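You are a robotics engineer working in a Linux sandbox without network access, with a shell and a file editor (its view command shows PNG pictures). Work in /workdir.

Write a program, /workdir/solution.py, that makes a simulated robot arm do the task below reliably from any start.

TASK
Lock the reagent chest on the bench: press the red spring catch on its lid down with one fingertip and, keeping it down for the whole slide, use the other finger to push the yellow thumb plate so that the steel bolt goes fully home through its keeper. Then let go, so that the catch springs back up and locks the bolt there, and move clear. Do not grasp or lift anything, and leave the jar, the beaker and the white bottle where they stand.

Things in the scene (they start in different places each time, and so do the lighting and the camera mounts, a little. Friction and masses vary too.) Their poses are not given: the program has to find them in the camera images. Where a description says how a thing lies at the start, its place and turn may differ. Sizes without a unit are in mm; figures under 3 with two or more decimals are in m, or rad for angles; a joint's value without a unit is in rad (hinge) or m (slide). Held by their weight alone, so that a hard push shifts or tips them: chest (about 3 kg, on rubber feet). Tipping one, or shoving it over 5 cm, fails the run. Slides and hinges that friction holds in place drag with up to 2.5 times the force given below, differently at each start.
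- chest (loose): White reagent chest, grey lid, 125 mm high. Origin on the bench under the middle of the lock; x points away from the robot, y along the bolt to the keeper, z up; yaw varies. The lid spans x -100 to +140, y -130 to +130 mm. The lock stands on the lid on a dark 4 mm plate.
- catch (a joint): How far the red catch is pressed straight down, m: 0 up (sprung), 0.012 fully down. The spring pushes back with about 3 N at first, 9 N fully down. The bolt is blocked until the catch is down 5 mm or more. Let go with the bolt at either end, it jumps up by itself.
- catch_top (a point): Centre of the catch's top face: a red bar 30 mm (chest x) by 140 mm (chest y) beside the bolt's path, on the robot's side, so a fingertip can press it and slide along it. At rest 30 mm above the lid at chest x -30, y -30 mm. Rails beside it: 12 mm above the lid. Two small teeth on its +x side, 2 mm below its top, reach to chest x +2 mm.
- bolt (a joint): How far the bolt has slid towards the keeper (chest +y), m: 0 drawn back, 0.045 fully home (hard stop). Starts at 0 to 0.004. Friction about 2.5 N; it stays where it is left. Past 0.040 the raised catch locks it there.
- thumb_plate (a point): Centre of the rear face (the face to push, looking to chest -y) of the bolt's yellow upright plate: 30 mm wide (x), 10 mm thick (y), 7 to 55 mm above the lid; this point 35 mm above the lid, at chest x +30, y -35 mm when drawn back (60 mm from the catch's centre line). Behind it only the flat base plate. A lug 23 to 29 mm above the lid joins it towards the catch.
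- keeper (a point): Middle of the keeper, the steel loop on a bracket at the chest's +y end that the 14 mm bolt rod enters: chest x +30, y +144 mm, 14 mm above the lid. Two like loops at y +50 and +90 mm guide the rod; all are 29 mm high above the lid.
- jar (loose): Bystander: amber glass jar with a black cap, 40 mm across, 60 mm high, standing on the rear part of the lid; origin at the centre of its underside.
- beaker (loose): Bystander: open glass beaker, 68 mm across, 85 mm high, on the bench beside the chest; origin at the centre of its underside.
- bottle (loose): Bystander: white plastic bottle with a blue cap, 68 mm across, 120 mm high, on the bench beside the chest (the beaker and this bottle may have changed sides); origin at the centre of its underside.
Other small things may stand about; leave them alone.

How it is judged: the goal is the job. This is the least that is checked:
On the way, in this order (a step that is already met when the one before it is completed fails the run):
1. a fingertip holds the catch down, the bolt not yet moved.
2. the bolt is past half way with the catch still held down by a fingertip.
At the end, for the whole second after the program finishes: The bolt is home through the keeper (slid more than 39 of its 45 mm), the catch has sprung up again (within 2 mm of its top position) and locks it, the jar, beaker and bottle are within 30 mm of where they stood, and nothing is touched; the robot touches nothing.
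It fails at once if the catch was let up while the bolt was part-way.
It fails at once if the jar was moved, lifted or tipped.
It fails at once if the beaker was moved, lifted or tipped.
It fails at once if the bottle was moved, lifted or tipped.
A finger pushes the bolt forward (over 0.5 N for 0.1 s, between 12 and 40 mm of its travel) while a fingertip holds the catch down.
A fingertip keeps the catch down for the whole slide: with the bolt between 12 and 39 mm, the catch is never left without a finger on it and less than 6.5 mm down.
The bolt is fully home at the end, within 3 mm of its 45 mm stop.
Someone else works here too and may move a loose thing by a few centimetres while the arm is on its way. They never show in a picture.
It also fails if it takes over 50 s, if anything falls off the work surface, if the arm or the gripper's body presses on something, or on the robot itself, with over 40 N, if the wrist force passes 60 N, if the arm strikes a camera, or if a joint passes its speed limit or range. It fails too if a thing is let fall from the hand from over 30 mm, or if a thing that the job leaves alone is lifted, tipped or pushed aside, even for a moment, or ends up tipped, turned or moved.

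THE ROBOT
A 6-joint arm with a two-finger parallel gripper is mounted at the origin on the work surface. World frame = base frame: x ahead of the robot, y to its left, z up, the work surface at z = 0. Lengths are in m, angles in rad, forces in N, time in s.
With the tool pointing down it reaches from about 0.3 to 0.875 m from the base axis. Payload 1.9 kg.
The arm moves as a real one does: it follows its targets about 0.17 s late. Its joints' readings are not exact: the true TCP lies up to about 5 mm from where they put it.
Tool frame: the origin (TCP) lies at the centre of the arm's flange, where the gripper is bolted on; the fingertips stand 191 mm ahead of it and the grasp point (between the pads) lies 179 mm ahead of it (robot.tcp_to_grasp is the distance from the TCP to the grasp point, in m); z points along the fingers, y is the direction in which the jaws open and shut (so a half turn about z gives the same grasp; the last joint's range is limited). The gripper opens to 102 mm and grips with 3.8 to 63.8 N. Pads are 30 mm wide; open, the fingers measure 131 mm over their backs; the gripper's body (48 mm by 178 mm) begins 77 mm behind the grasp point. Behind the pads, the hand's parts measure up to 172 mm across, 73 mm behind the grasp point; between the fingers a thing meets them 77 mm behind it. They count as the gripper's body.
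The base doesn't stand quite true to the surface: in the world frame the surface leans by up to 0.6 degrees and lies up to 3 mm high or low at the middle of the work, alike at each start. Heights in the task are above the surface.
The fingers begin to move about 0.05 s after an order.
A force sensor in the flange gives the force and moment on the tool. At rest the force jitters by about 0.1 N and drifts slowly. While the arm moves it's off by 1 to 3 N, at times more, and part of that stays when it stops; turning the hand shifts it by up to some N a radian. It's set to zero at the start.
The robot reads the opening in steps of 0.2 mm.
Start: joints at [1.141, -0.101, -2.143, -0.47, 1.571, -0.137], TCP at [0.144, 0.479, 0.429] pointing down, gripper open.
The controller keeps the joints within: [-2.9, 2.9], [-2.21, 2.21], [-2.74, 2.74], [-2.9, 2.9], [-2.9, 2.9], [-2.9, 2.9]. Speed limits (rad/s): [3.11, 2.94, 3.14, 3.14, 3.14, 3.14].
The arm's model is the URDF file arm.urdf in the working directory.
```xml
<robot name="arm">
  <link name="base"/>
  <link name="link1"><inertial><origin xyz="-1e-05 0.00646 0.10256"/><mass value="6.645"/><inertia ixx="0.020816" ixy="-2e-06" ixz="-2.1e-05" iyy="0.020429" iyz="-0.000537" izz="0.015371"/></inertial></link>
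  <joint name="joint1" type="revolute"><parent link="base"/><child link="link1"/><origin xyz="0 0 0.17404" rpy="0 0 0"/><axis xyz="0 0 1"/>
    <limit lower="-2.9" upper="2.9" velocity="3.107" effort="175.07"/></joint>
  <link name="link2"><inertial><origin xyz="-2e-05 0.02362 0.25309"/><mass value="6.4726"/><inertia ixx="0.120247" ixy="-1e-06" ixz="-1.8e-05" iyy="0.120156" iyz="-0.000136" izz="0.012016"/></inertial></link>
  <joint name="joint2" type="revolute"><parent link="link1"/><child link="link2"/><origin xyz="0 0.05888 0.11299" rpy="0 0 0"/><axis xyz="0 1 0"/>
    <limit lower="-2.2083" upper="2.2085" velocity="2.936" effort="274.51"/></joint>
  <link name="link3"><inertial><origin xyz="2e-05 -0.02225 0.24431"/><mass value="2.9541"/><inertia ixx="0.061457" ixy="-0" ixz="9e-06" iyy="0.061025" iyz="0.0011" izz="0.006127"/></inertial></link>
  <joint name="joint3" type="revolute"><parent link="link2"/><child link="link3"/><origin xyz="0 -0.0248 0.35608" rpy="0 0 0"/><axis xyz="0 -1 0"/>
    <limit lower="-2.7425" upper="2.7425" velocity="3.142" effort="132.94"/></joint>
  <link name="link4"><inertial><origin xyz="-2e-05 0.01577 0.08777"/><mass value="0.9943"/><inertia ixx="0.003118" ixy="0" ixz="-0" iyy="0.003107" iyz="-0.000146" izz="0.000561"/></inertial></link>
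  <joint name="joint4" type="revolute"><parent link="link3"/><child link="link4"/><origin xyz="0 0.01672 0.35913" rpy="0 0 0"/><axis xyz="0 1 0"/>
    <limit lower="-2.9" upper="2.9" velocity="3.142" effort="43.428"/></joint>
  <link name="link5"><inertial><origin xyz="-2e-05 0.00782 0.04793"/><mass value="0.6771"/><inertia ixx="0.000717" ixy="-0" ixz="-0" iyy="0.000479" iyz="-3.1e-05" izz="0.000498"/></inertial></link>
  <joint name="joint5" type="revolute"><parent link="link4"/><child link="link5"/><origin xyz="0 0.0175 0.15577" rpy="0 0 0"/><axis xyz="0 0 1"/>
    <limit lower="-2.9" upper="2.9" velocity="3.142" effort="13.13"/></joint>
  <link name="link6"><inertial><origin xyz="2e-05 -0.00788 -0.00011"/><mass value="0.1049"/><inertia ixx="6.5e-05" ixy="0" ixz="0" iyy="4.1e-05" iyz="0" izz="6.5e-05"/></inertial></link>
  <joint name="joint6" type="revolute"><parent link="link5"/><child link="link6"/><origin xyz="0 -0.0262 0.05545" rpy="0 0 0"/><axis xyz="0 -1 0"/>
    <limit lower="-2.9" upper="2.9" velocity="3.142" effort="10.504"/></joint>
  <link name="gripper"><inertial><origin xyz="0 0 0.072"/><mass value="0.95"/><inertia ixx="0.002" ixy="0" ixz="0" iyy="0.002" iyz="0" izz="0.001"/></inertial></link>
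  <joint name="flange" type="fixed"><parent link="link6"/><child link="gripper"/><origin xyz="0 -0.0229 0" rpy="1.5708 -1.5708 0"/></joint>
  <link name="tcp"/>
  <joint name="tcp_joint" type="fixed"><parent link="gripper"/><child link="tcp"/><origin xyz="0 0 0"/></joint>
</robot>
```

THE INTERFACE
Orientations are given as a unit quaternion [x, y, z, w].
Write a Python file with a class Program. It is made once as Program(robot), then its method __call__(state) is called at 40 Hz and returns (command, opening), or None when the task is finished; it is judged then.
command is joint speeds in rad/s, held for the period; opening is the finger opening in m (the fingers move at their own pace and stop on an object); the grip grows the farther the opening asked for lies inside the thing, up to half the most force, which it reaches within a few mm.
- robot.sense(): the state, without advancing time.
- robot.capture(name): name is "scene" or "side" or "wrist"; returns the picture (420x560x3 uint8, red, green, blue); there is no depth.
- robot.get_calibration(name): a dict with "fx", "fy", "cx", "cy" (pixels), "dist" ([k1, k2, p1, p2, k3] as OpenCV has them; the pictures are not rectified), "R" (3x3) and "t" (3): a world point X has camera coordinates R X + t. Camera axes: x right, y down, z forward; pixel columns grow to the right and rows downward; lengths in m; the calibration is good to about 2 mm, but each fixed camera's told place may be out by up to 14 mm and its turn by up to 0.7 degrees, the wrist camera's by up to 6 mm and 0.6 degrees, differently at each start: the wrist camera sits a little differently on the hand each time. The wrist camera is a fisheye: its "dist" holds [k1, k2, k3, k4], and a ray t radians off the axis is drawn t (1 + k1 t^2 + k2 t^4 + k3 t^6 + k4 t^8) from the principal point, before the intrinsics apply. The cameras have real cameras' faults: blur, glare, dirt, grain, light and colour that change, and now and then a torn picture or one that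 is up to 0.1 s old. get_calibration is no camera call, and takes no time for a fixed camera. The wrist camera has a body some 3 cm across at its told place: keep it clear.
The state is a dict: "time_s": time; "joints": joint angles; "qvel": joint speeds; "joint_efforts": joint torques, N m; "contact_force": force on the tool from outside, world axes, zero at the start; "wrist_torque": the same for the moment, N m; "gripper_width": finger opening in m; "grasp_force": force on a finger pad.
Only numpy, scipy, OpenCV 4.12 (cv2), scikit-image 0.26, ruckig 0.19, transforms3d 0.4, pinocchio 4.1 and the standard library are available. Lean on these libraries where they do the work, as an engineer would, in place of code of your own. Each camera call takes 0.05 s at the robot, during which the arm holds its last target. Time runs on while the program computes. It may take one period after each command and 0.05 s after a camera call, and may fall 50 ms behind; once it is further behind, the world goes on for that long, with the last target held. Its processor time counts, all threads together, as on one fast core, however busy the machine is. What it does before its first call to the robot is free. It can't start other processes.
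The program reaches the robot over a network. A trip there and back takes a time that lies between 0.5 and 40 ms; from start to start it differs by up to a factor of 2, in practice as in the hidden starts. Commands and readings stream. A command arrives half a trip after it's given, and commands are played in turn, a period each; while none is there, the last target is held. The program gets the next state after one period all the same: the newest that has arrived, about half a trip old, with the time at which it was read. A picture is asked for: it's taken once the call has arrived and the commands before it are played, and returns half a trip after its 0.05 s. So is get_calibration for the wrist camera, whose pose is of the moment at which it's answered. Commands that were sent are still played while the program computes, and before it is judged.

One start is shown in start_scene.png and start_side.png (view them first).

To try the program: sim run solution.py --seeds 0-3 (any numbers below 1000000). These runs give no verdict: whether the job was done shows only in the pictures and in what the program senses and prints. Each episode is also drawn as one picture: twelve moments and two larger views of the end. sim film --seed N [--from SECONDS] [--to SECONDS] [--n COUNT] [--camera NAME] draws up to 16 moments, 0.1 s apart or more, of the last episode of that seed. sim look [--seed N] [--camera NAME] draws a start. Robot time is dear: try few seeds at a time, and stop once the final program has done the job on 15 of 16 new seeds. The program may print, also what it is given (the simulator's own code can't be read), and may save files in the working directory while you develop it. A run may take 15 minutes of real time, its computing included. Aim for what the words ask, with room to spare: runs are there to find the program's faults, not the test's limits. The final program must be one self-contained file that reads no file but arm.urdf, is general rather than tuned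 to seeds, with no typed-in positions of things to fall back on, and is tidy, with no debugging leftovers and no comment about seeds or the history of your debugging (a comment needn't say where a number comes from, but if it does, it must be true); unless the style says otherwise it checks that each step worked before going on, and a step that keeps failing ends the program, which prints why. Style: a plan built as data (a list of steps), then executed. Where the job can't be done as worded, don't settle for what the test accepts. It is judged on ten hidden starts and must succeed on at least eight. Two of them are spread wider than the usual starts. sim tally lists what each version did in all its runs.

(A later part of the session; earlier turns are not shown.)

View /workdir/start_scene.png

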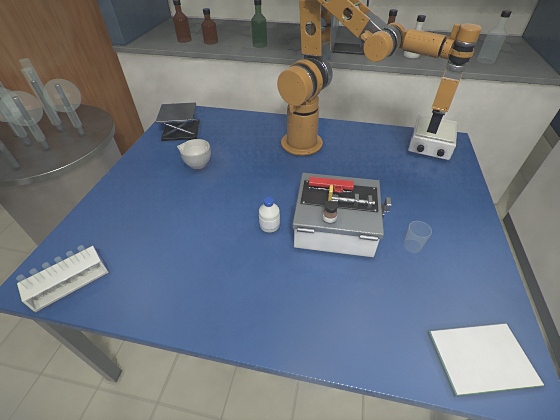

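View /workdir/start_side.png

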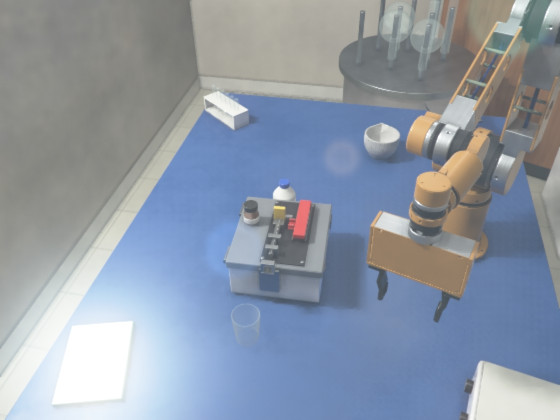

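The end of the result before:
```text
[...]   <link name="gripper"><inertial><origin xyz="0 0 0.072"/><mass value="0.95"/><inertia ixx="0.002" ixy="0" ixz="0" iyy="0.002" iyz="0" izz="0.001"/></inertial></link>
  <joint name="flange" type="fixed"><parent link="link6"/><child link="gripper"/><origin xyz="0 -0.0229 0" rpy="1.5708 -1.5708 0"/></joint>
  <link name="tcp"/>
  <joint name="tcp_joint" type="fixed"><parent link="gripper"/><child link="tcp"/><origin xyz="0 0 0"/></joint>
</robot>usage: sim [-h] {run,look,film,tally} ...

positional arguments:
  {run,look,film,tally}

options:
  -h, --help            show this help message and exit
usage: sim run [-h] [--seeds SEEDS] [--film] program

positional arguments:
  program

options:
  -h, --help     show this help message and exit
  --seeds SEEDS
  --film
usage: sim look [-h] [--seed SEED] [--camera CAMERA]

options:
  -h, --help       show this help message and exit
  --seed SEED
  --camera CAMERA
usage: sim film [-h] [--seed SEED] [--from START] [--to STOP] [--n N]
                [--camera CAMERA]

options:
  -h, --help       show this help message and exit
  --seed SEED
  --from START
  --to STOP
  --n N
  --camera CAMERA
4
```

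```bash
cd /workdir; python3 -c "
import cv2
a=cv2.imread('start_scene.png')[150:280,250:440];b=cv2.imread('start_side.png')[170:340,210:490]
a=cv2.resize(a,None,fx=5.9,fy=5.9,interpolation=cv2.INTER_CUBIC)[:,:1120];b=cv2.resize(b,None,fx=4,fy=4,interpolation=cv2.INTER_CUBIC)
cv2.imwrite('z.png',cv2.vconcat([a,b]))"; sim look --seed 1; sim look --seed 2 --camera wrist; ls pics; sim tally
```

View /workdir/z.png

```text
picture: /workdir/pics/look_1.png
picture: /workdir/pics/look_2.png
look_1.png
look_2.png
no runs yet
```

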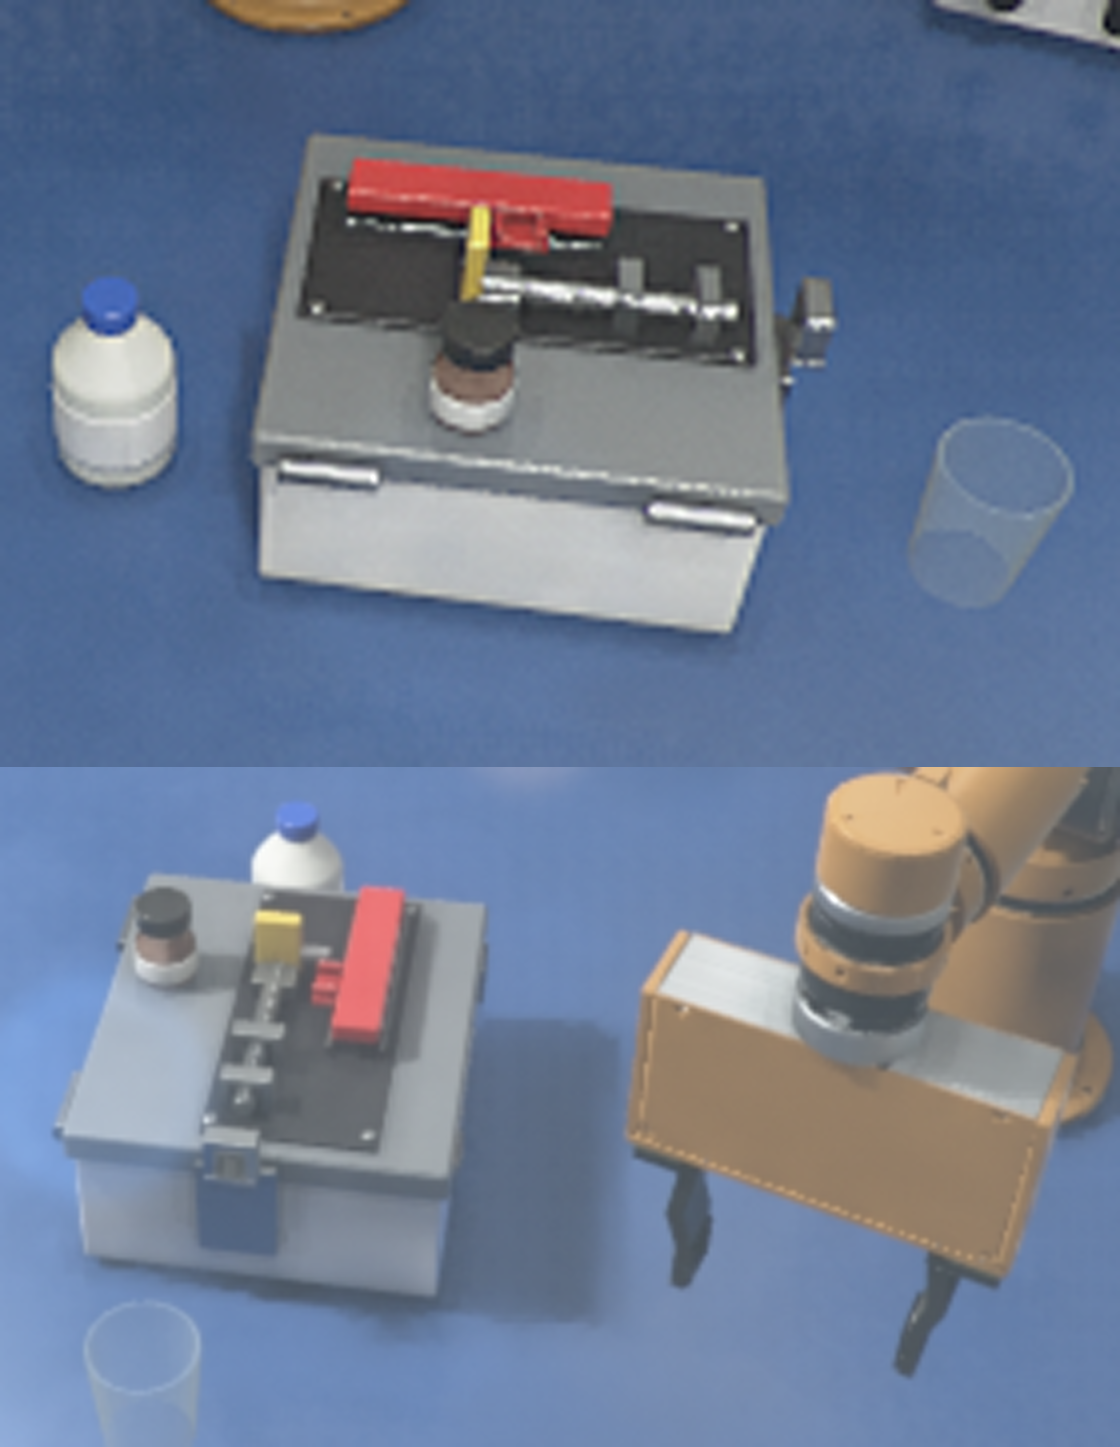

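View /workdir/pics/look_1.png

View /workdir/pics/look_2.png

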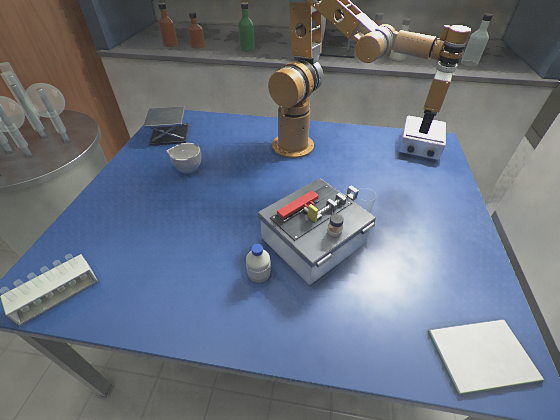

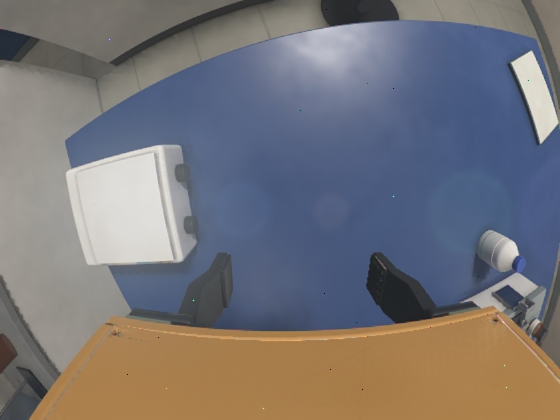

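```bash
cd /workdir; mkdir -p dev looks; cat > dev/probe.py <<'E'
import numpy as np, pickle
class Program:
    def __init__(s, robot): s.r=robot
    def __call__(s, st):
        d={n:(s.r.capture(n), s.r.get_calibration(n)) for n in ('scene','side','wrist')}
        np.set_printoptions(precision=4,suppress=True)
        for n in d:
            c=d[n][1]; print(n,c, -np.array(c['R']).T@np.array(c['t']))
        print(st, s.r.tcp_to_grasp)
        d['st']=st
        pickle.dump(d,open('dev/probe.pkl','wb'))
E
sim run dev/probe.py --seeds 0
for s in $(seq 2 17); do for c in scene side; do sim look --seed $s --camera $c >/dev/null; cp pics/look_$s.png looks/${c}_$s.png; done; done
python3 -c "
import cv2,numpy as np
for c,(y,x) in (('scene',(110,170)),('side',(130,110))):
  I=[cv2.imread(f'looks/{c}_{s}.png')[y:y+230,x:x+320] for s in range(2,18)]
  cv2.imwrite(c+'_all.png',np.vstack([np.hstack(I[i:i+4]) for i in range(0,16,4)]))"
```

View /workdir/scene_all.png

View /workdir/side_all.png

```text
seed 0: ran (1.49 s)
  peaks (forces smoothed over 0.04 s; joint_speed as a share of its limit): {'wrist_N': 0.02, 'joint_speed': 0.0}
  printed:
    scene {'fx': 320.4075, 'fy': 320.45125, 'cx': 281.24125000000004, 'cy': 205.66750000000002, 'dist': array([-0.033 ,  0.0374,  0.0003, -0.0001, -0.013 ]), 'R': array([[-0.2013,  0.9795,  0.0128],
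           [ 0.6964,  0.1523, -0.7013],
           [-0.6888, -0.1323, -0.7128]]), 't': array([ 0.0752, -0.264 ,  1.4435])} [1.1933 0.1574 0.8427]
    side {'fx': 530.705, 'fy': 530.0866666666667, 'cx': 275.78999999999996, 'cy': 196.6783333333333, 'dist': array([0., 0., 0., 0., 0.]), 'R': array([[-0.9695, -0.2444,  0.0155],
           [-0.1642,  0.6016, -0.7817],
           [ 0.1818, -0.7604, -0.6234]]), 't': array([0.4891, 0.1549, 1.5085])} [0.2255 1.1735 1.054 ]
    wrist {'fx': 262.08, 'fy': 262.171, 'cx': 275.7935, 'cy': 224.21749999999997, 'dist': array([-0.0226,  0.0016, -0.002 , -0.    ]), 'R': array([[ 0.9573, -0.289 ,  0.0002],
           [-0.2774, -0.9187,  0.281 ],
           [-0.081 , -0.269 , -0.9597]]), 't': array([0.0174, 0.4433, 0.5558])} [0.1514 0.5618 0.4088]
    {'time_s': 0.0, 'joints': array([ 1.141 , -0.1013, -2.1434, -0.4698,  1.5708, -0.137 ]), 'qvel': array([ 0.0004, -0.0002, -0.0005, -0.0006, -0.0002,  0.0001]), 'joint_efforts': array([  0.0872, -18.6607,  19.2319,  -4.4964,   0.007 ,   0.0024]), 'contact_force': array([0., 0., 0.]), 'wrist_torque': array([-0.    , -0.0004,  0.0003]), 'grasp_force': 0.0, 'gripper_width': 0.101904} 0.1794
1 run
```

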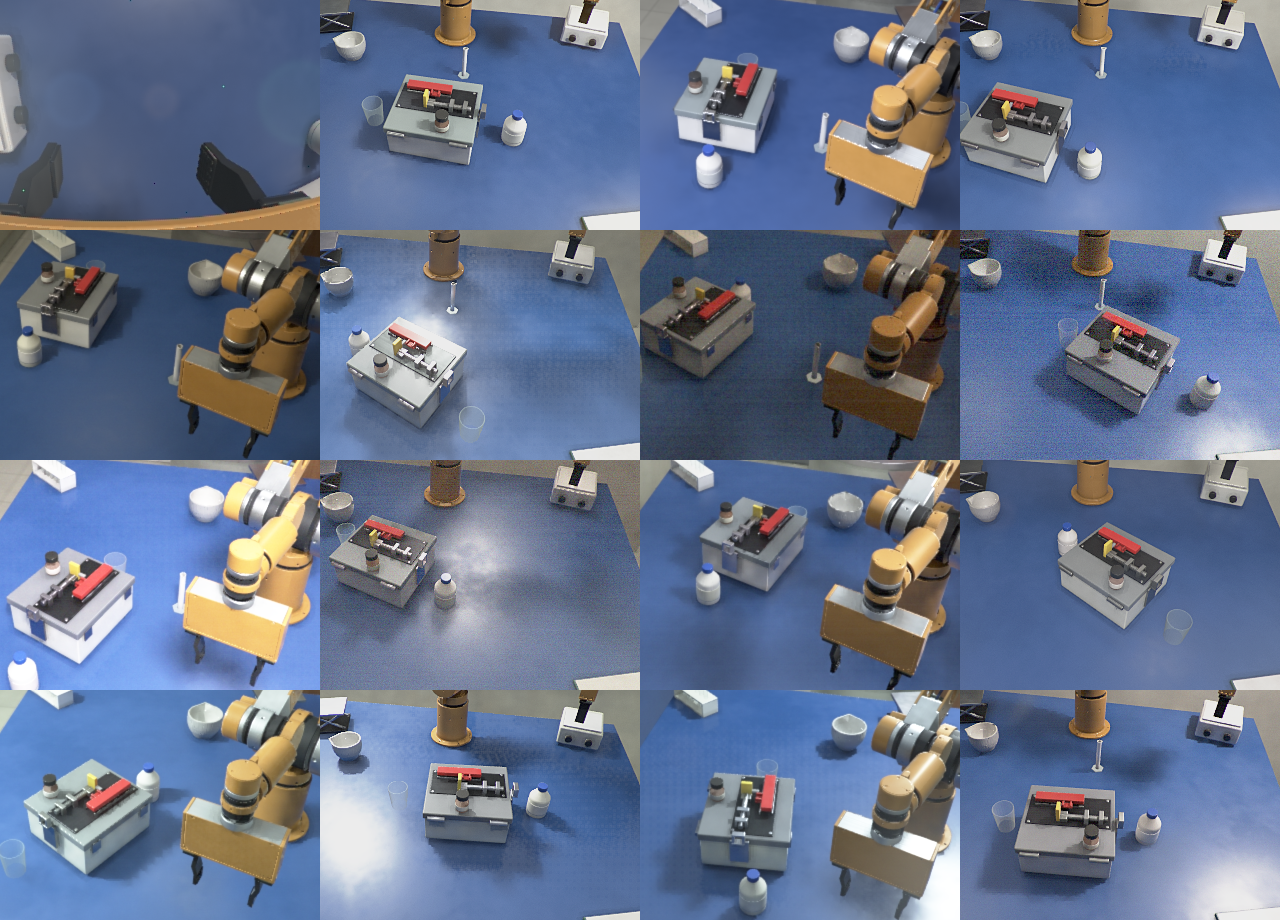

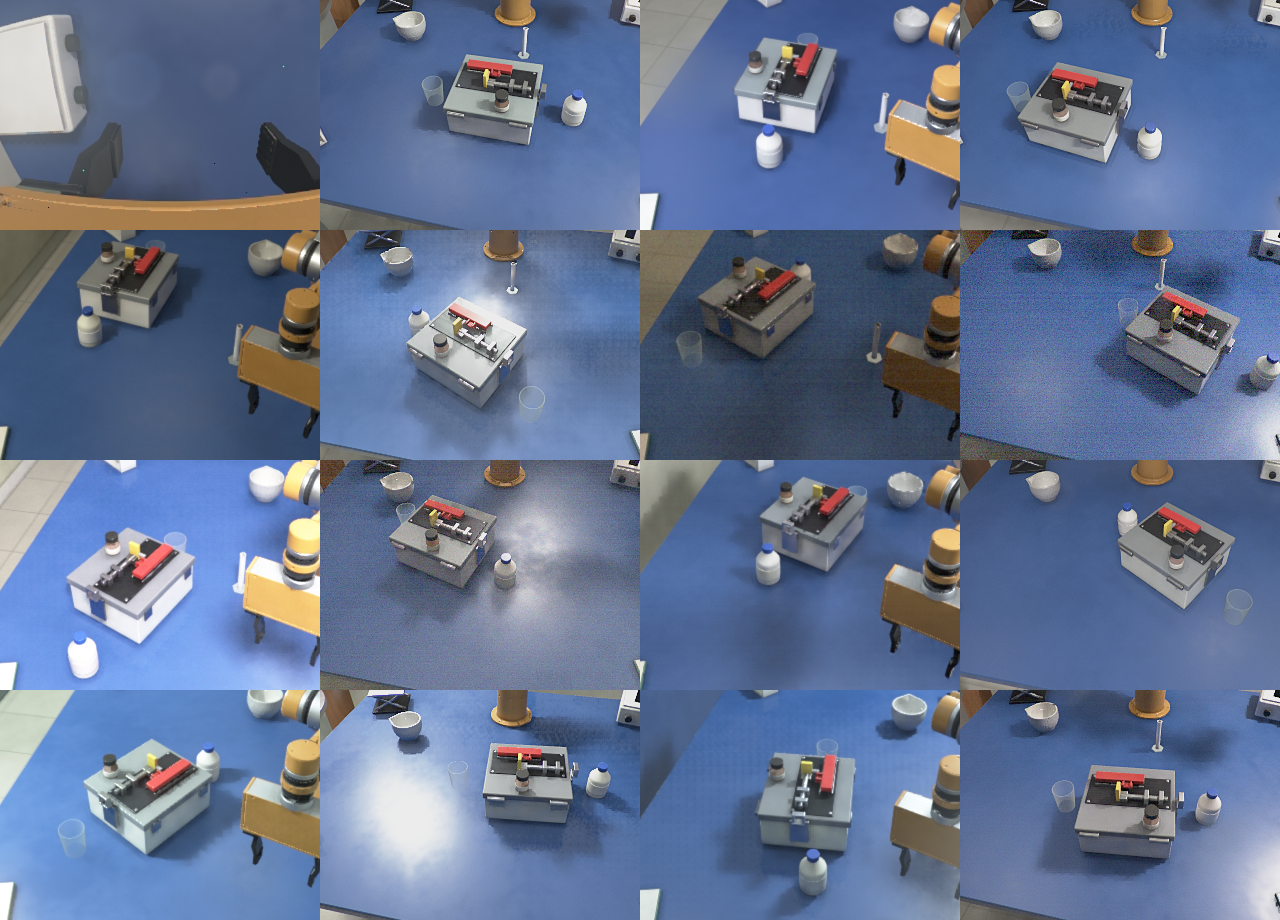

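```bash
cd /workdir; ls pics dev; md5sum looks/*_4.png looks/*_3.png; sim look --seed 4 --camera scene; sim look --seed 4 --camera side; sim tally
```

```text
dev:
probe.pkl
probe.py

pics:
look_1.png
look_10.png
look_11.png
look_12.png
look_13.png
look_14.png
look_15.png
look_16.png
look_17.png
look_18.png
look_19.png
look_2.png
look_20.png
look_21.png
look_22.png
look_23.png
look_24.png
look_25.png
look_26.png
look_27.png
look_28.png
look_29.png
look_3.png
look_30.png
look_31.png
look_32.png
look_33.png
look_34.png
look_4.png
look_5.png
look_6.png
look_7.png
look_8.png
look_9.png
cc20f2529011391d1c2309ab73c9e6f3  looks/scene_4.png
cc20f2529011391d1c2309ab73c9e6f3  looks/side_4.png
a29c7f906203845c1221180710e3cdc0  looks/scene_3.png
a29c7f906203845c1221180710e3cdc0  looks/side_3.png
picture: /workdir/pics/look_35.png
picture: /workdir/pics/look_36.png
version 1, dev/probe.py: 1 runs, on seeds 0; peak wrist force 0 N, highest fall 0 mm, largest shift of a thing to be left alone 0 mm
The program as it stands hasn't run.
```

```bash
cd /workdir; rm -r looks; cat > dev/base.py <<'E'
import pickle
from dataclasses import dataclass
import cv2, numpy as np, pinocchio as pin
from scipy.spatial.transform import Rotation
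cv2.setNumThreads(1)
DT=0.025; TIP=0.191; LID=0.125
def rot_z(a): return pin.rpy.rpyToMatrix(0,0,a)
class View:
    def __init__(s,name,image,cal):
        s.image=image; s.fisheye=name=='wrist'
        s.K=np.array([[cal['fx'],0,cal['cx']],[0,cal['fy'],cal['cy']],[0,0,1.]]); s.dist=np.array(cal['dist'],float)
        s.R=np.array(cal['R']); s.t=np.array(cal['t'])
    def project(s,P):
        c=(np.asarray(P,float).reshape(-1,3)@s.R.T+s.t)
        f=cv2.fisheye.projectPoints if s.fisheye else cv2.projectPoints
        return f(c[:,None],np.zeros(3),np.zeros(3),s.K,s.dist)[0].reshape(-1,2)
    def on_plane(s,px,z):
        f=cv2.fisheye.undistortPoints if s.fisheye else cv2.undistortPoints
        n=f(np.asarray(px,float).reshape(-1,1,2),s.K,s.dist).reshape(-1,2)
        d=np.c_[n,np.ones(len(n))]@s.R; o=-s.R.T@s.t
        return o+d*((z-o[2])/d[:,2:])
def masks(im):
    h,s,v=cv2.split(cv2.cvtColor(cv2.GaussianBlur(im,(0,0),0.8),cv2.COLOR_RGB2HSV))
    return ((h<6)|(h>165))&(s>80)&(v>40), (h>18)&(h<36)&(s>60)&(v>50)
def coarse(v):
    red,yel=masks(v.image)
    n,lab,st,_=cv2.connectedComponentsWithStats(red.astype(np.uint8))
    Y=v.on_plane(np.argwhere(yel)[:,::-1],LID+.04)[:,:2] if yel.any() else np.zeros((0,2))
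    out=[]
    for i in range(1,n):
        if st[i,4]<60: continue
        P=v.on_plane(np.argwhere(lab==i)[:,::-1],LID+.027)[:,:2]
        c=P.mean(0); w,V=np.linalg.eigh(np.cov(P.T)); sz=np.sqrt(12*w)
        if not(.2<np.linalg.norm(c)<1 and .1<sz[1]<.18 and .02<sz[0]<.07): continue
        for sg in (1,-1):
            x=V[:,0]*sg; yaw=np.arctan2(x[1],x[0]); R=rot_z(yaw)[:2,:2]
            o=c-R@[-.028,-.028]
            L=(Y-o)@R; k=((abs(L[:,0]-.03)<.03)&(abs(L[:,1]+.01)<.06)).sum()
            if k>4: out.append((k,o,yaw,sz))
    return sorted(out,key=lambda a:-a[0])
E
cat > dev/t1.py <<'E'
from base import *
np.set_printoptions(precision=3,suppress=True)
d=pickle.load(open('dev/probe.pkl','rb'))
for i in range(3,35):
    n='scene' if i%2 else 'side'
    print(i,n,coarse(View(n,cv2.imread(f'pics/look_{i}.png')[:,:,::-1].copy(),d[n][1])))
m=pin.buildModelFromUrdf('arm.urdf');D=m.createData();pin.framesForwardKinematics(m,D,d['st']['joints']);T=D.oMf[m.getFrameId('tcp')];print(T)
c=d['wrist'][1];print(T.inverse()*pin.SE3(c['R'],c['t']).inverse())
E
python3 dev/t1.py
```

```text
3 scene [(np.int64(82), array([0.519, 0.046]), np.float64(-0.03523061518501869), array([0.051, 0.139]))]
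4 side [(np.int64(151), array([0.528, 0.071]), np.float64(-0.03480689296747461), array([0.044, 0.143]))]
5 scene [(np.int64(122), array([ 0.605, -0.11 ]), np.float64(-0.161355307852419), array([0.051, 0.141]))]
6 side [(np.int64(147), array([ 0.62 , -0.054]), np.float64(-0.12767634914004186), array([0.047, 0.138]))]
7 scene [(np.int64(78), array([ 0.634, -0.01 ]), np.float64(-0.4203430159431699), array([0.026, 0.133]))]
8 side [(np.int64(124), array([0.621, 0.058]), np.float64(-0.37366000889742734), array([0.049, 0.142]))]
9 scene [(np.int64(99), array([0.527, 0.2  ]), np.float64(-0.47883761203909364), array([0.051, 0.139]))]
10 side [(np.int64(140), array([0.527, 0.234]), np.float64(-0.37849708793142556), array([0.046, 0.14 ]))]
11 scene [(np.int64(98), array([ 0.476, -0.128]), np.float64(-0.33060186790702106), array([0.05 , 0.139]))]
12 side [(np.int64(122), array([ 0.478, -0.045]), np.float64(-0.29924320469899207), array([0.046, 0.138]))]
13 scene [(np.int64(108), array([0.467, 0.174]), np.float64(-0.5680852167840194), array([0.055, 0.147]))]
14 side [(np.int64(114), array([0.505, 0.157]), np.float64(-0.5105704306352755), array([0.049, 0.145]))]
15 scene [(np.int64(55), array([0.473, 0.136]), np.float64(0.10261663247810555), array([0.049, 0.138]))]
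16 side [(np.int64(140), array([0.445, 0.158]), np.float64(0.08720048060075843), array([0.038, 0.14 ]))]
17 scene [(np.int64(90), array([0.608, 0.039]), np.float64(0.06874408043549125), array([0.05 , 0.141]))]
18 side [(np.int64(149), array([0.595, 0.074]), np.float64(0.08610208959765628), array([0.042, 0.143]))]
19 scene [(np.int64(141), array([ 0.61 , -0.139]), np.float64(-0.3258360578061287), array([0.049, 0.145]))]
20 side [(np.int64(114), array([ 0.621, -0.073]), np.float64(-0.25932178851969157), array([0.044, 0.137]))]
21 scene [(np.int64(93), array([0.489, 0.026]), np.float64(-0.695337308919564), array([0.045, 0.137]))]
22 side [(np.int64(98), array([0.504, 0.033]), np.float64(-0.5853225608435308), array([0.047, 0.142]))]
23 scene [(np.int64(56), array([0.434, 0.252]), np.float64(-0.021188211286272917), array([0.046, 0.138]))]
24 side []
25 scene [(np.int64(76), array([0.543, 0.116]), np.float64(-0.013006094630714853), array([0.05 , 0.137]))]
26 side [(np.int64(145), array([0.528, 0.16 ]), np.float64(-0.046150461787530316), array([0.041, 0.139]))]
27 scene [(np.int64(124), array([ 0.607, -0.146]), np.float64(-0.15268048917490423), array([0.05 , 0.145]))]
28 side [(np.int64(92), array([ 0.617, -0.071]), np.float64(-0.08916509009288645), array([0.04 , 0.137]))]
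29 scene [(np.int64(115), array([0.595, 0.029]), np.float64(-0.34593344562309963), array([0.049, 0.144]))]
30 side []
31 scene [(np.int64(67), array([0.507, 0.007]), np.float64(-0.17737268401947906), array([0.044, 0.133]))]
32 side [(np.int64(117), array([0.537, 0.019]), np.float64(-0.15353178875682527), array([0.042, 0.146]))]
33 scene [(np.int64(111), array([ 0.602, -0.084]), np.float64(-0.1501534530172171), array([0.048, 0.139]))]
34 side [(np.int64(147), array([ 0.587, -0.06 ]), np.float64(-0.13498158629543075), array([0.046, 0.149]))]
  R =
     0.28863      0.95744  -0.00064216
    0.957439    -0.288631  -0.00139035
 -0.00151653 -0.000213531    -0.999999
  p = 0.144221 0.478542 0.428793

  R =
-0.000416107     -0.96014    -0.279518
           1 -0.000518165  0.000291229
-0.000424457    -0.279518      0.96014
  p =  0.0818174 -0.0171637  0.0198314
```

```bash
cd /workdir; cat dev/base.py > dev/explore.py; cat >> dev/explore.py <<'E'
import ruckig, time
DOWN=np.array([[0,1,0],[1,0,0],[0,0,-1.]])
class Program:
    def __init__(s,robot):
        s.m=pin.buildModelFromUrdf('arm.urdf'); s.d=s.m.createData(); s.f=s.m.getFrameId('tcp'); s.r=robot; s.g=None; s.open=.102; s.shots=[]; s.log=[]
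    def fk(s,q):
        pin.framesForwardKinematics(s.m,s.d,q); return s.d.oMf[s.f].copy()
    def drive(s,pose):
        T=pin.SE3(rot_z(pose[3])@DOWN,pose[:3]+[0,0,TIP]); q=s.q.copy()
        for _ in range(3):
            q+=np.linalg.solve(pin.computeFrameJacobian(s.m,s.d,q,s.f),pin.log6(s.fk(q).actInv(T)).vector)
        v=(q-s.q)/DT; s.q=q; s.pose=pose.copy(); return v
    def move(s,goal):
        i=ruckig.InputParameter(4); i.current_position=s.pose; i.target_position=goal
        i.max_velocity=[.3,.3,.2,1]; i.max_acceleration=[.6,.6,.6,2]; i.max_jerk=[4,4,4,10]
        tr=ruckig.Trajectory(4); ruckig.Ruckig(4).calculate(i,tr)
        for t in np.arange(DT,tr.duration+DT,DT): yield s.drive(np.array(tr.at_time(min(t,tr.duration))[0]))
        for _ in range(20): yield np.zeros(6)
    def shot(s,n):
        im=s.r.capture(n); c=s.r.get_calibration(n); s.shots.append((n,im,c,s.r.sense(),s.pose.copy())); return View(n,im,c)
    def run(s):
        s.q=s.st['joints'].copy(); T=s.fk(s.q); s.pose=np.r_[T.translation-[0,0,TIP],np.arctan2(T.rotation[1,1],T.rotation[0,1])]
        c=[coarse(s.shot(n)) for n in('scene','side')]; print(c)
        _,o,yaw,_=(c[0]+c[1])[0]
        for y,z,w in((-.06,.29,.102),(-.06,.26,.102),(-.06,.26,.05),(-.06,.22,.05),(-.06,.22,.102),(-.065,.2,.05),(-.065,.2,.0)):
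            s.open=w
            yield from s.move(np.r_[np.r_[o,z]+rot_z(yaw)@[0,y,0],yaw])
            for _ in range(40):
                if abs(s.st['gripper_width']-w)>.001: yield np.zeros(6)
            s.shot('wrist'); s.shot('side'); s.shot('scene')
        pickle.dump((s.shots,s.log),open('dev/ex_%d.pkl'%int(o[0]*1000),'wb'))
    def __call__(s,st):
        s.st=st
        if s.g is None: s.g=s.run()
        v=next(s.g,None)
        s.log.append((st,s.q.copy(),s.pose.copy()))
        return None if v is None else (v,s.open)
E
sim run dev/explore.py --seeds 0-1; ls dev; python3 -c "
import pickle,glob,cv2,numpy as np
R=[]
for f in sorted(glob.glob('dev/ex_*.pkl')):
  S=[s[1] for s in pickle.load(open(f,'rb'))[0] if s[0]=='wrist'];R+=[S[i] for i in (0,2,3,4,5,6)]
R=R[:6]+[R[7],R[9],R[10]]
cv2.imwrite('z.png',np.vstack([np.hstack(R[i:i+3]) for i in (0,3,6)])[:,:,::-1])"
```

View /workdir/z.png

```text
seed 0: ran (10.75 s)
  peaks (forces smoothed over 0.04 s; joint_speed as a share of its limit): {'wrist_N': 0.83, 'joint_speed': 0.3}
  printed:
    [[(np.int64(103), array([ 0.47421324, -0.03214775]), np.float64(-0.38197641595728365), array([0.05010295, 0.14104404]))], [(np.int64(140), array([0.47638555, 0.00424168]), np.float64(-0.3051469007178678), array([0.04696946, 0.14364571]))]]
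seed 1: ran (10.27 s)
  peaks (forces smoothed over 0.04 s; joint_speed as a share of its limit): {'wrist_N': 0.9, 'joint_speed': 0.52}
  printed:
    [[(np.int64(129), array([0.53658478, 0.12286136]), np.float64(0.860501997711172), array([0.03919828, 0.14046245]))], [(np.int64(164), array([0.50778107, 0.13948837]), np.float64(0.7719648208497484), array([0.0477106 , 0.14262775]))]]
seed 0 drawn, picture: /workdir/pics/film_3_0.png
seed 1 drawn, picture: /workdir/pics/film_3_1.png
2 run
base.py
ex_474.pkl
ex_536.pkl
explore.py
probe.pkl
probe.py
t1.py
```

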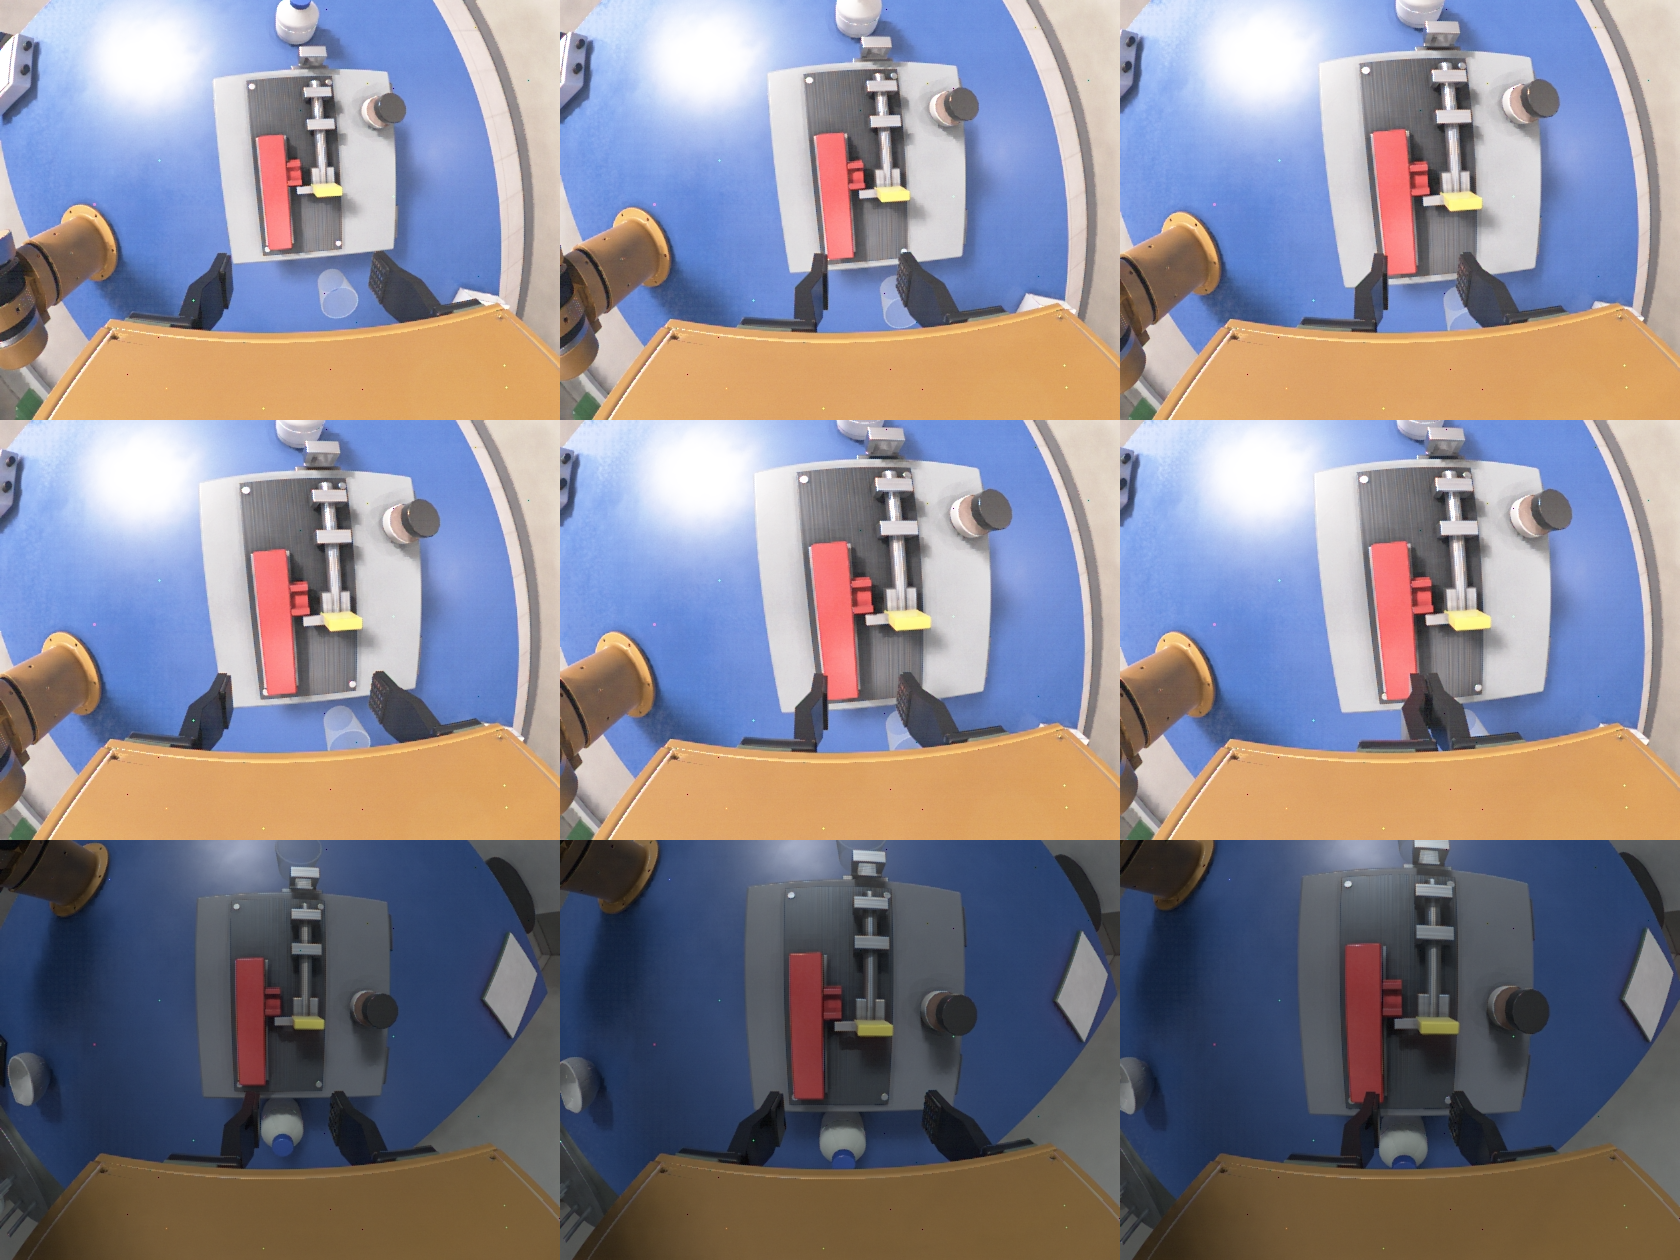

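```bash
cd /workdir; cat > dev/t2.py <<'E'
from base import *
import glob
R=[]
for f in sorted(glob.glob('dev/ex_*.pkl')):
    S,log=pickle.load(open(f,'rb'))
    im=[s[1] for s in S if s[0]=='wrist'][4][100:320,180:420]
    F=im.astype(float);r=F[...,0]-F[...,1:].max(2);y=F[...,:2].min(2)-F[...,2]
    ch=np.clip(np.dstack([r/r.max(),y/np.percentile(y,99.5),0*y])*255,0,255).astype(np.uint8)
    R.append(cv2.resize(np.hstack([im,ch]),None,fx=3.3,fy=3.3,interpolation=cv2.INTER_CUBIC))
    np.set_printoptions(precision=2,suppress=True,linewidth=200)
    for st,q,p in log[::12]: print('%.2f'%st['time_s'],st['contact_force'],(q-st['joints'])*1e3,p*1e3,'%.4f'%st['gripper_width'])
cv2.imwrite('z.png',np.vstack(R)[:,:,::-1])
E
python3 dev/t2.py
```

View /workdir/z.png

```text
0.00 [0. 0. 0.] [-0.03  0.23 -0.77 -2.54 -0.   -0.  ] [ 144.23  478.53  237.8  -292.82] 0.1019
0.42 [-1.08  0.64  0.24] [-46.04 -39.05 -22.    18.8   -0.03 -37.14] [ 163.1   459.23  243.28 -302.55] 0.1019
0.72 [-0.87  0.   -0.17] [-110.17 -116.11  -72.73   44.36   -0.01 -101.57] [ 205.87  388.53  249.83 -313.62] 0.1019
1.02 [ 1.57  1.04 -0.1 ] [-149.96 -119.82  -56.44   66.76   -0.01 -142.3 ] [ 248.81  298.54  256.38 -324.69] 0.1019
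1.32 [-0.72  0.31 -0.29] [-175.67  -71.16  -21.19   55.5    -0.01 -168.41] [ 291.75  208.54  262.94 -335.76] 0.1019
1.62 [0.39 1.1  1.32] [-179.55    1.     10.14   15.94   -0.01 -173.18] [ 334.68  118.54  269.49 -346.84] 0.1019
1.93 [ 1.36  0.6  -0.18] [-157.19   71.32   41.63  -25.93   -0.   -152.12] [ 377.62   28.54  276.04 -357.91] 0.1019
2.23 [-0.27 -0.26  0.37] [-104.33  111.13   71.24  -37.46    0.   -100.51] [ 420.56  -53.01  282.6  -368.98] 0.1019
2.52 [-0.02 -0.73  0.06] [-22.82  61.57  52.61  -9.65   0.01 -21.17] [ 450.89  -86.86  289.12 -380.05] 0.1019
2.83 [ 0.46  0.   -0.02] [-0.36  4.62  3.3  -0.14  0.   -0.63] [ 451.85  -87.82  290.   -381.98] 0.1019
3.12 [ 0.81  0.21 -0.44] [-0.37  1.81 -0.07  0.32 -0.   -0.01] [ 451.85  -87.82  290.   -381.98] 0.1019
3.62 [ 0.42 -0.19 -0.02] [ -0.36  10.59 -25.48 -31.93  -0.     0.01] [ 451.85  -87.82  278.43 -381.98] 0.1019
3.92 [ 0.22  0.29 -0.44] [ -0.36   9.62 -18.53 -28.15  -0.    -0.  ] [ 451.85  -87.82  260.07 -381.98] 0.1019
4.22 [ 0.79 -0.06  0.18] [ 0.02  0.04 -1.82 -0.33 -0.01 -0.01] [ 451.85  -87.82  260.   -381.98] 0.1019
4.72 [0.63 0.1  0.04] [ 0.01  0.04 -0.87  0.62 -0.   -0.01] [ 451.85  -87.82  260.   -381.98] 0.1019
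5.02 [ 0.48 -0.03  0.13] [ 0.01  0.04 -0.82  0.63 -0.01 -0.  ] [ 451.85  -87.82  260.   -381.98] 0.0517
5.52 [ 0.47 -0.11  0.14] [ 0.01  1.71 -3.49 -3.72 -0.01  0.  ] [ 451.85  -87.82  258.7  -381.98] 0.0500
5.82 [ 0.73 -0.21  0.9 ] [  0.01  30.94 -38.77 -65.32  -0.01  -0.  ] [ 451.85  -87.82  230.92 -381.98] 0.0500
6.12 [ 0.44  0.13 -0.5 ] [  0.02   5.25  -7.21 -15.13  -0.    -0.  ] [ 451.85  -87.82  220.   -381.98] 0.0500
6.42 [ 0.65  0.14 -0.01] [ 0.02  0.56 -1.45  0.24 -0.   -0.  ] [ 451.85  -87.82  220.   -381.98] 0.0500
6.91 [0.39 0.29 0.14] [ 0.01  0.31 -0.85  0.61 -0.   -0.  ] [ 451.85  -87.82  220.   -381.98] 0.0548
7.21 [0.38 0.08 0.17] [ 0.01  0.05 -0.82  0.62 -0.    0.  ] [ 451.85  -87.82  220.   -381.98] 0.1015
7.71 [0.54 0.34 0.27] [ -4.03  10.92 -12.7  -21.68  -0.01  -3.73] [ 451.1   -89.65  213.36 -381.98] 0.0718
8.01 [ 0.39 -0.24 -0.06] [ -3.86  10.28 -11.01 -21.33   0.    -3.96] [ 449.99  -92.46  200.   -381.98] 0.0500
8.31 [ 0.37 -0.1   0.45] [-0.04 -0.23 -1.4  -0.02 -0.01 -0.2 ] [ 449.98  -92.46  200.   -381.98] 0.0500
8.81 [ 0.46 -0.13  0.4 ] [-0.03 -0.19 -0.83  0.63 -0.   -0.01] [ 449.98  -92.46  200.   -381.98] 0.0500
9.11 [ 0.34 -0.13  0.38] [-0.04  0.04 -0.83  0.62 -0.   -0.01] [ 449.98  -92.46  200.   -381.98] 0.0010
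0.00 [0. 0. 0.] [-0.03  0.23 -0.78 -2.55 -0.01 -0.05] [ 144.23  478.53  237.8  -292.78] 0.1019
0.42 [-0.55  1.32  0.09] [-46.82 -39.86 -20.07  21.36  -0.03 -89.93] [ 163.53  459.23  244.31 -238.85] 0.1019
0.72 [ 0.15  1.18 -1.3 ] [-146.65  -68.85  -37.85   33.14   -0.03 -274.21] [234.23 392.09 252.36 -39.37] 0.1019
1.02 [1.2  0.86 0.64] [-169.77   -6.31    7.69   19.96    0.   -312.78] [324.22 314.64 260.41 186.26] 0.1019
1.32 [1.59 2.27 1.23] [-153.04   58.28   56.53    3.79   -0.01 -298.3 ] [414.22 237.19 268.46 411.88] 0.1019
1.62 [ 0.88  5.3  -1.12] [-124.17  102.12  102.1     4.5    -0.01 -270.12] [504.03 159.74 276.51 637.51] 0.1019
1.92 [2.58 4.55 0.75] [ -71.06   75.97   91.58   17.83    0.01 -182.99] [568.34  97.47 284.56 823.12] 0.1019
2.22 [ 2.93  4.78 -0.44] [ -8.33  10.85  20.27  10.31   0.02 -29.32] [582.07  83.74 290.   860.5 ] 0.1019
2.52 [ 1.56  5.55 -0.1 ] [-0.98  2.42  0.91  1.21 -0.   -0.95] [582.07  83.74 290.   860.5 ] 0.1019
3.01 [ 1.53  5.68 -0.15] [-0.23  0.76 -1.98 -1.27 -0.    0.01] [582.07  83.74 289.33 860.5 ] 0.1019
3.31 [1.72 5.86 0.45] [ -0.04  16.96 -31.78 -45.13   0.01   0.01] [582.07  83.74 266.87 860.5 ] 0.1019
3.61 [ 2.08  5.55 -0.65] [ 0.03  1.07 -4.39 -7.42  0.    0.  ] [582.07  83.74 260.   860.5 ] 0.1019
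3.91 [1.79 5.62 0.18] [ 0.04 -0.02 -1.29  0.38 -0.    0.01] [582.07  83.74 260.   860.5 ] 0.1019
4.40 [ 1.83  5.54 -0.  ] [ 0.03 -0.03 -0.85  0.6  -0.    0.01] [582.07  83.74 260.   860.5 ] 0.0857
4.70 [ 1.59  5.56 -0.1 ] [ 0.03 -0.02 -0.82  0.6   0.    0.01] [582.07  83.74 260.   860.5 ] 0.0502
5.19 [1.82 5.52 0.87] [  0.03  14.22 -19.58 -30.6   -0.     0.01] [582.07  83.74 247.79 860.5 ] 0.0500
5.49 [ 2.27  5.45 -0.1 ] [  0.03  19.82 -22.08 -41.51   0.01   0.01] [582.07  83.74 220.96 860.5 ] 0.0500
5.79 [1.88 5.25 0.18] [ 0.03  0.3  -1.86 -1.58 -0.    0.01] [582.07  83.74 220.   860.5 ] 0.0500
6.09 [1.82 5.4  0.12] [ 0.04  0.3  -1.03  0.61 -0.    0.01] [582.07  83.74 220.   860.5 ] 0.0500
6.58 [1.69 5.24 0.23] [ 0.04  0.3  -0.83  0.63 -0.    0.01] [582.07  83.74 220.   860.5 ] 0.0934
7.08 [1.87 5.32 0.54] [-0.38  0.97 -0.56 -0.08 -0.   -0.41] [582.32  83.5  219.72 860.5 ] 0.1019
7.38 [1.61 5.17 0.8 ] [ -2.75  22.77 -12.84 -32.07   0.    -2.32] [584.84  81.37 203.11 860.5 ] 0.0511
7.68 [2.18 4.9  0.11] [-0.36  0.63 -0.91 -3.06  0.01 -0.55] [585.87  80.48 200.   860.5 ] 0.0500
7.98 [2.06 5.17 0.34] [-0.01 -0.02 -0.92  0.57 -0.   -0.01] [585.87  80.48 200.   860.5 ] 0.0500
8.47 [2.22 5.23 0.31] [-0.01 -0.03 -0.91  0.61  0.    0.  ] [585.87  80.48 200.   860.5 ] 0.0199
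```

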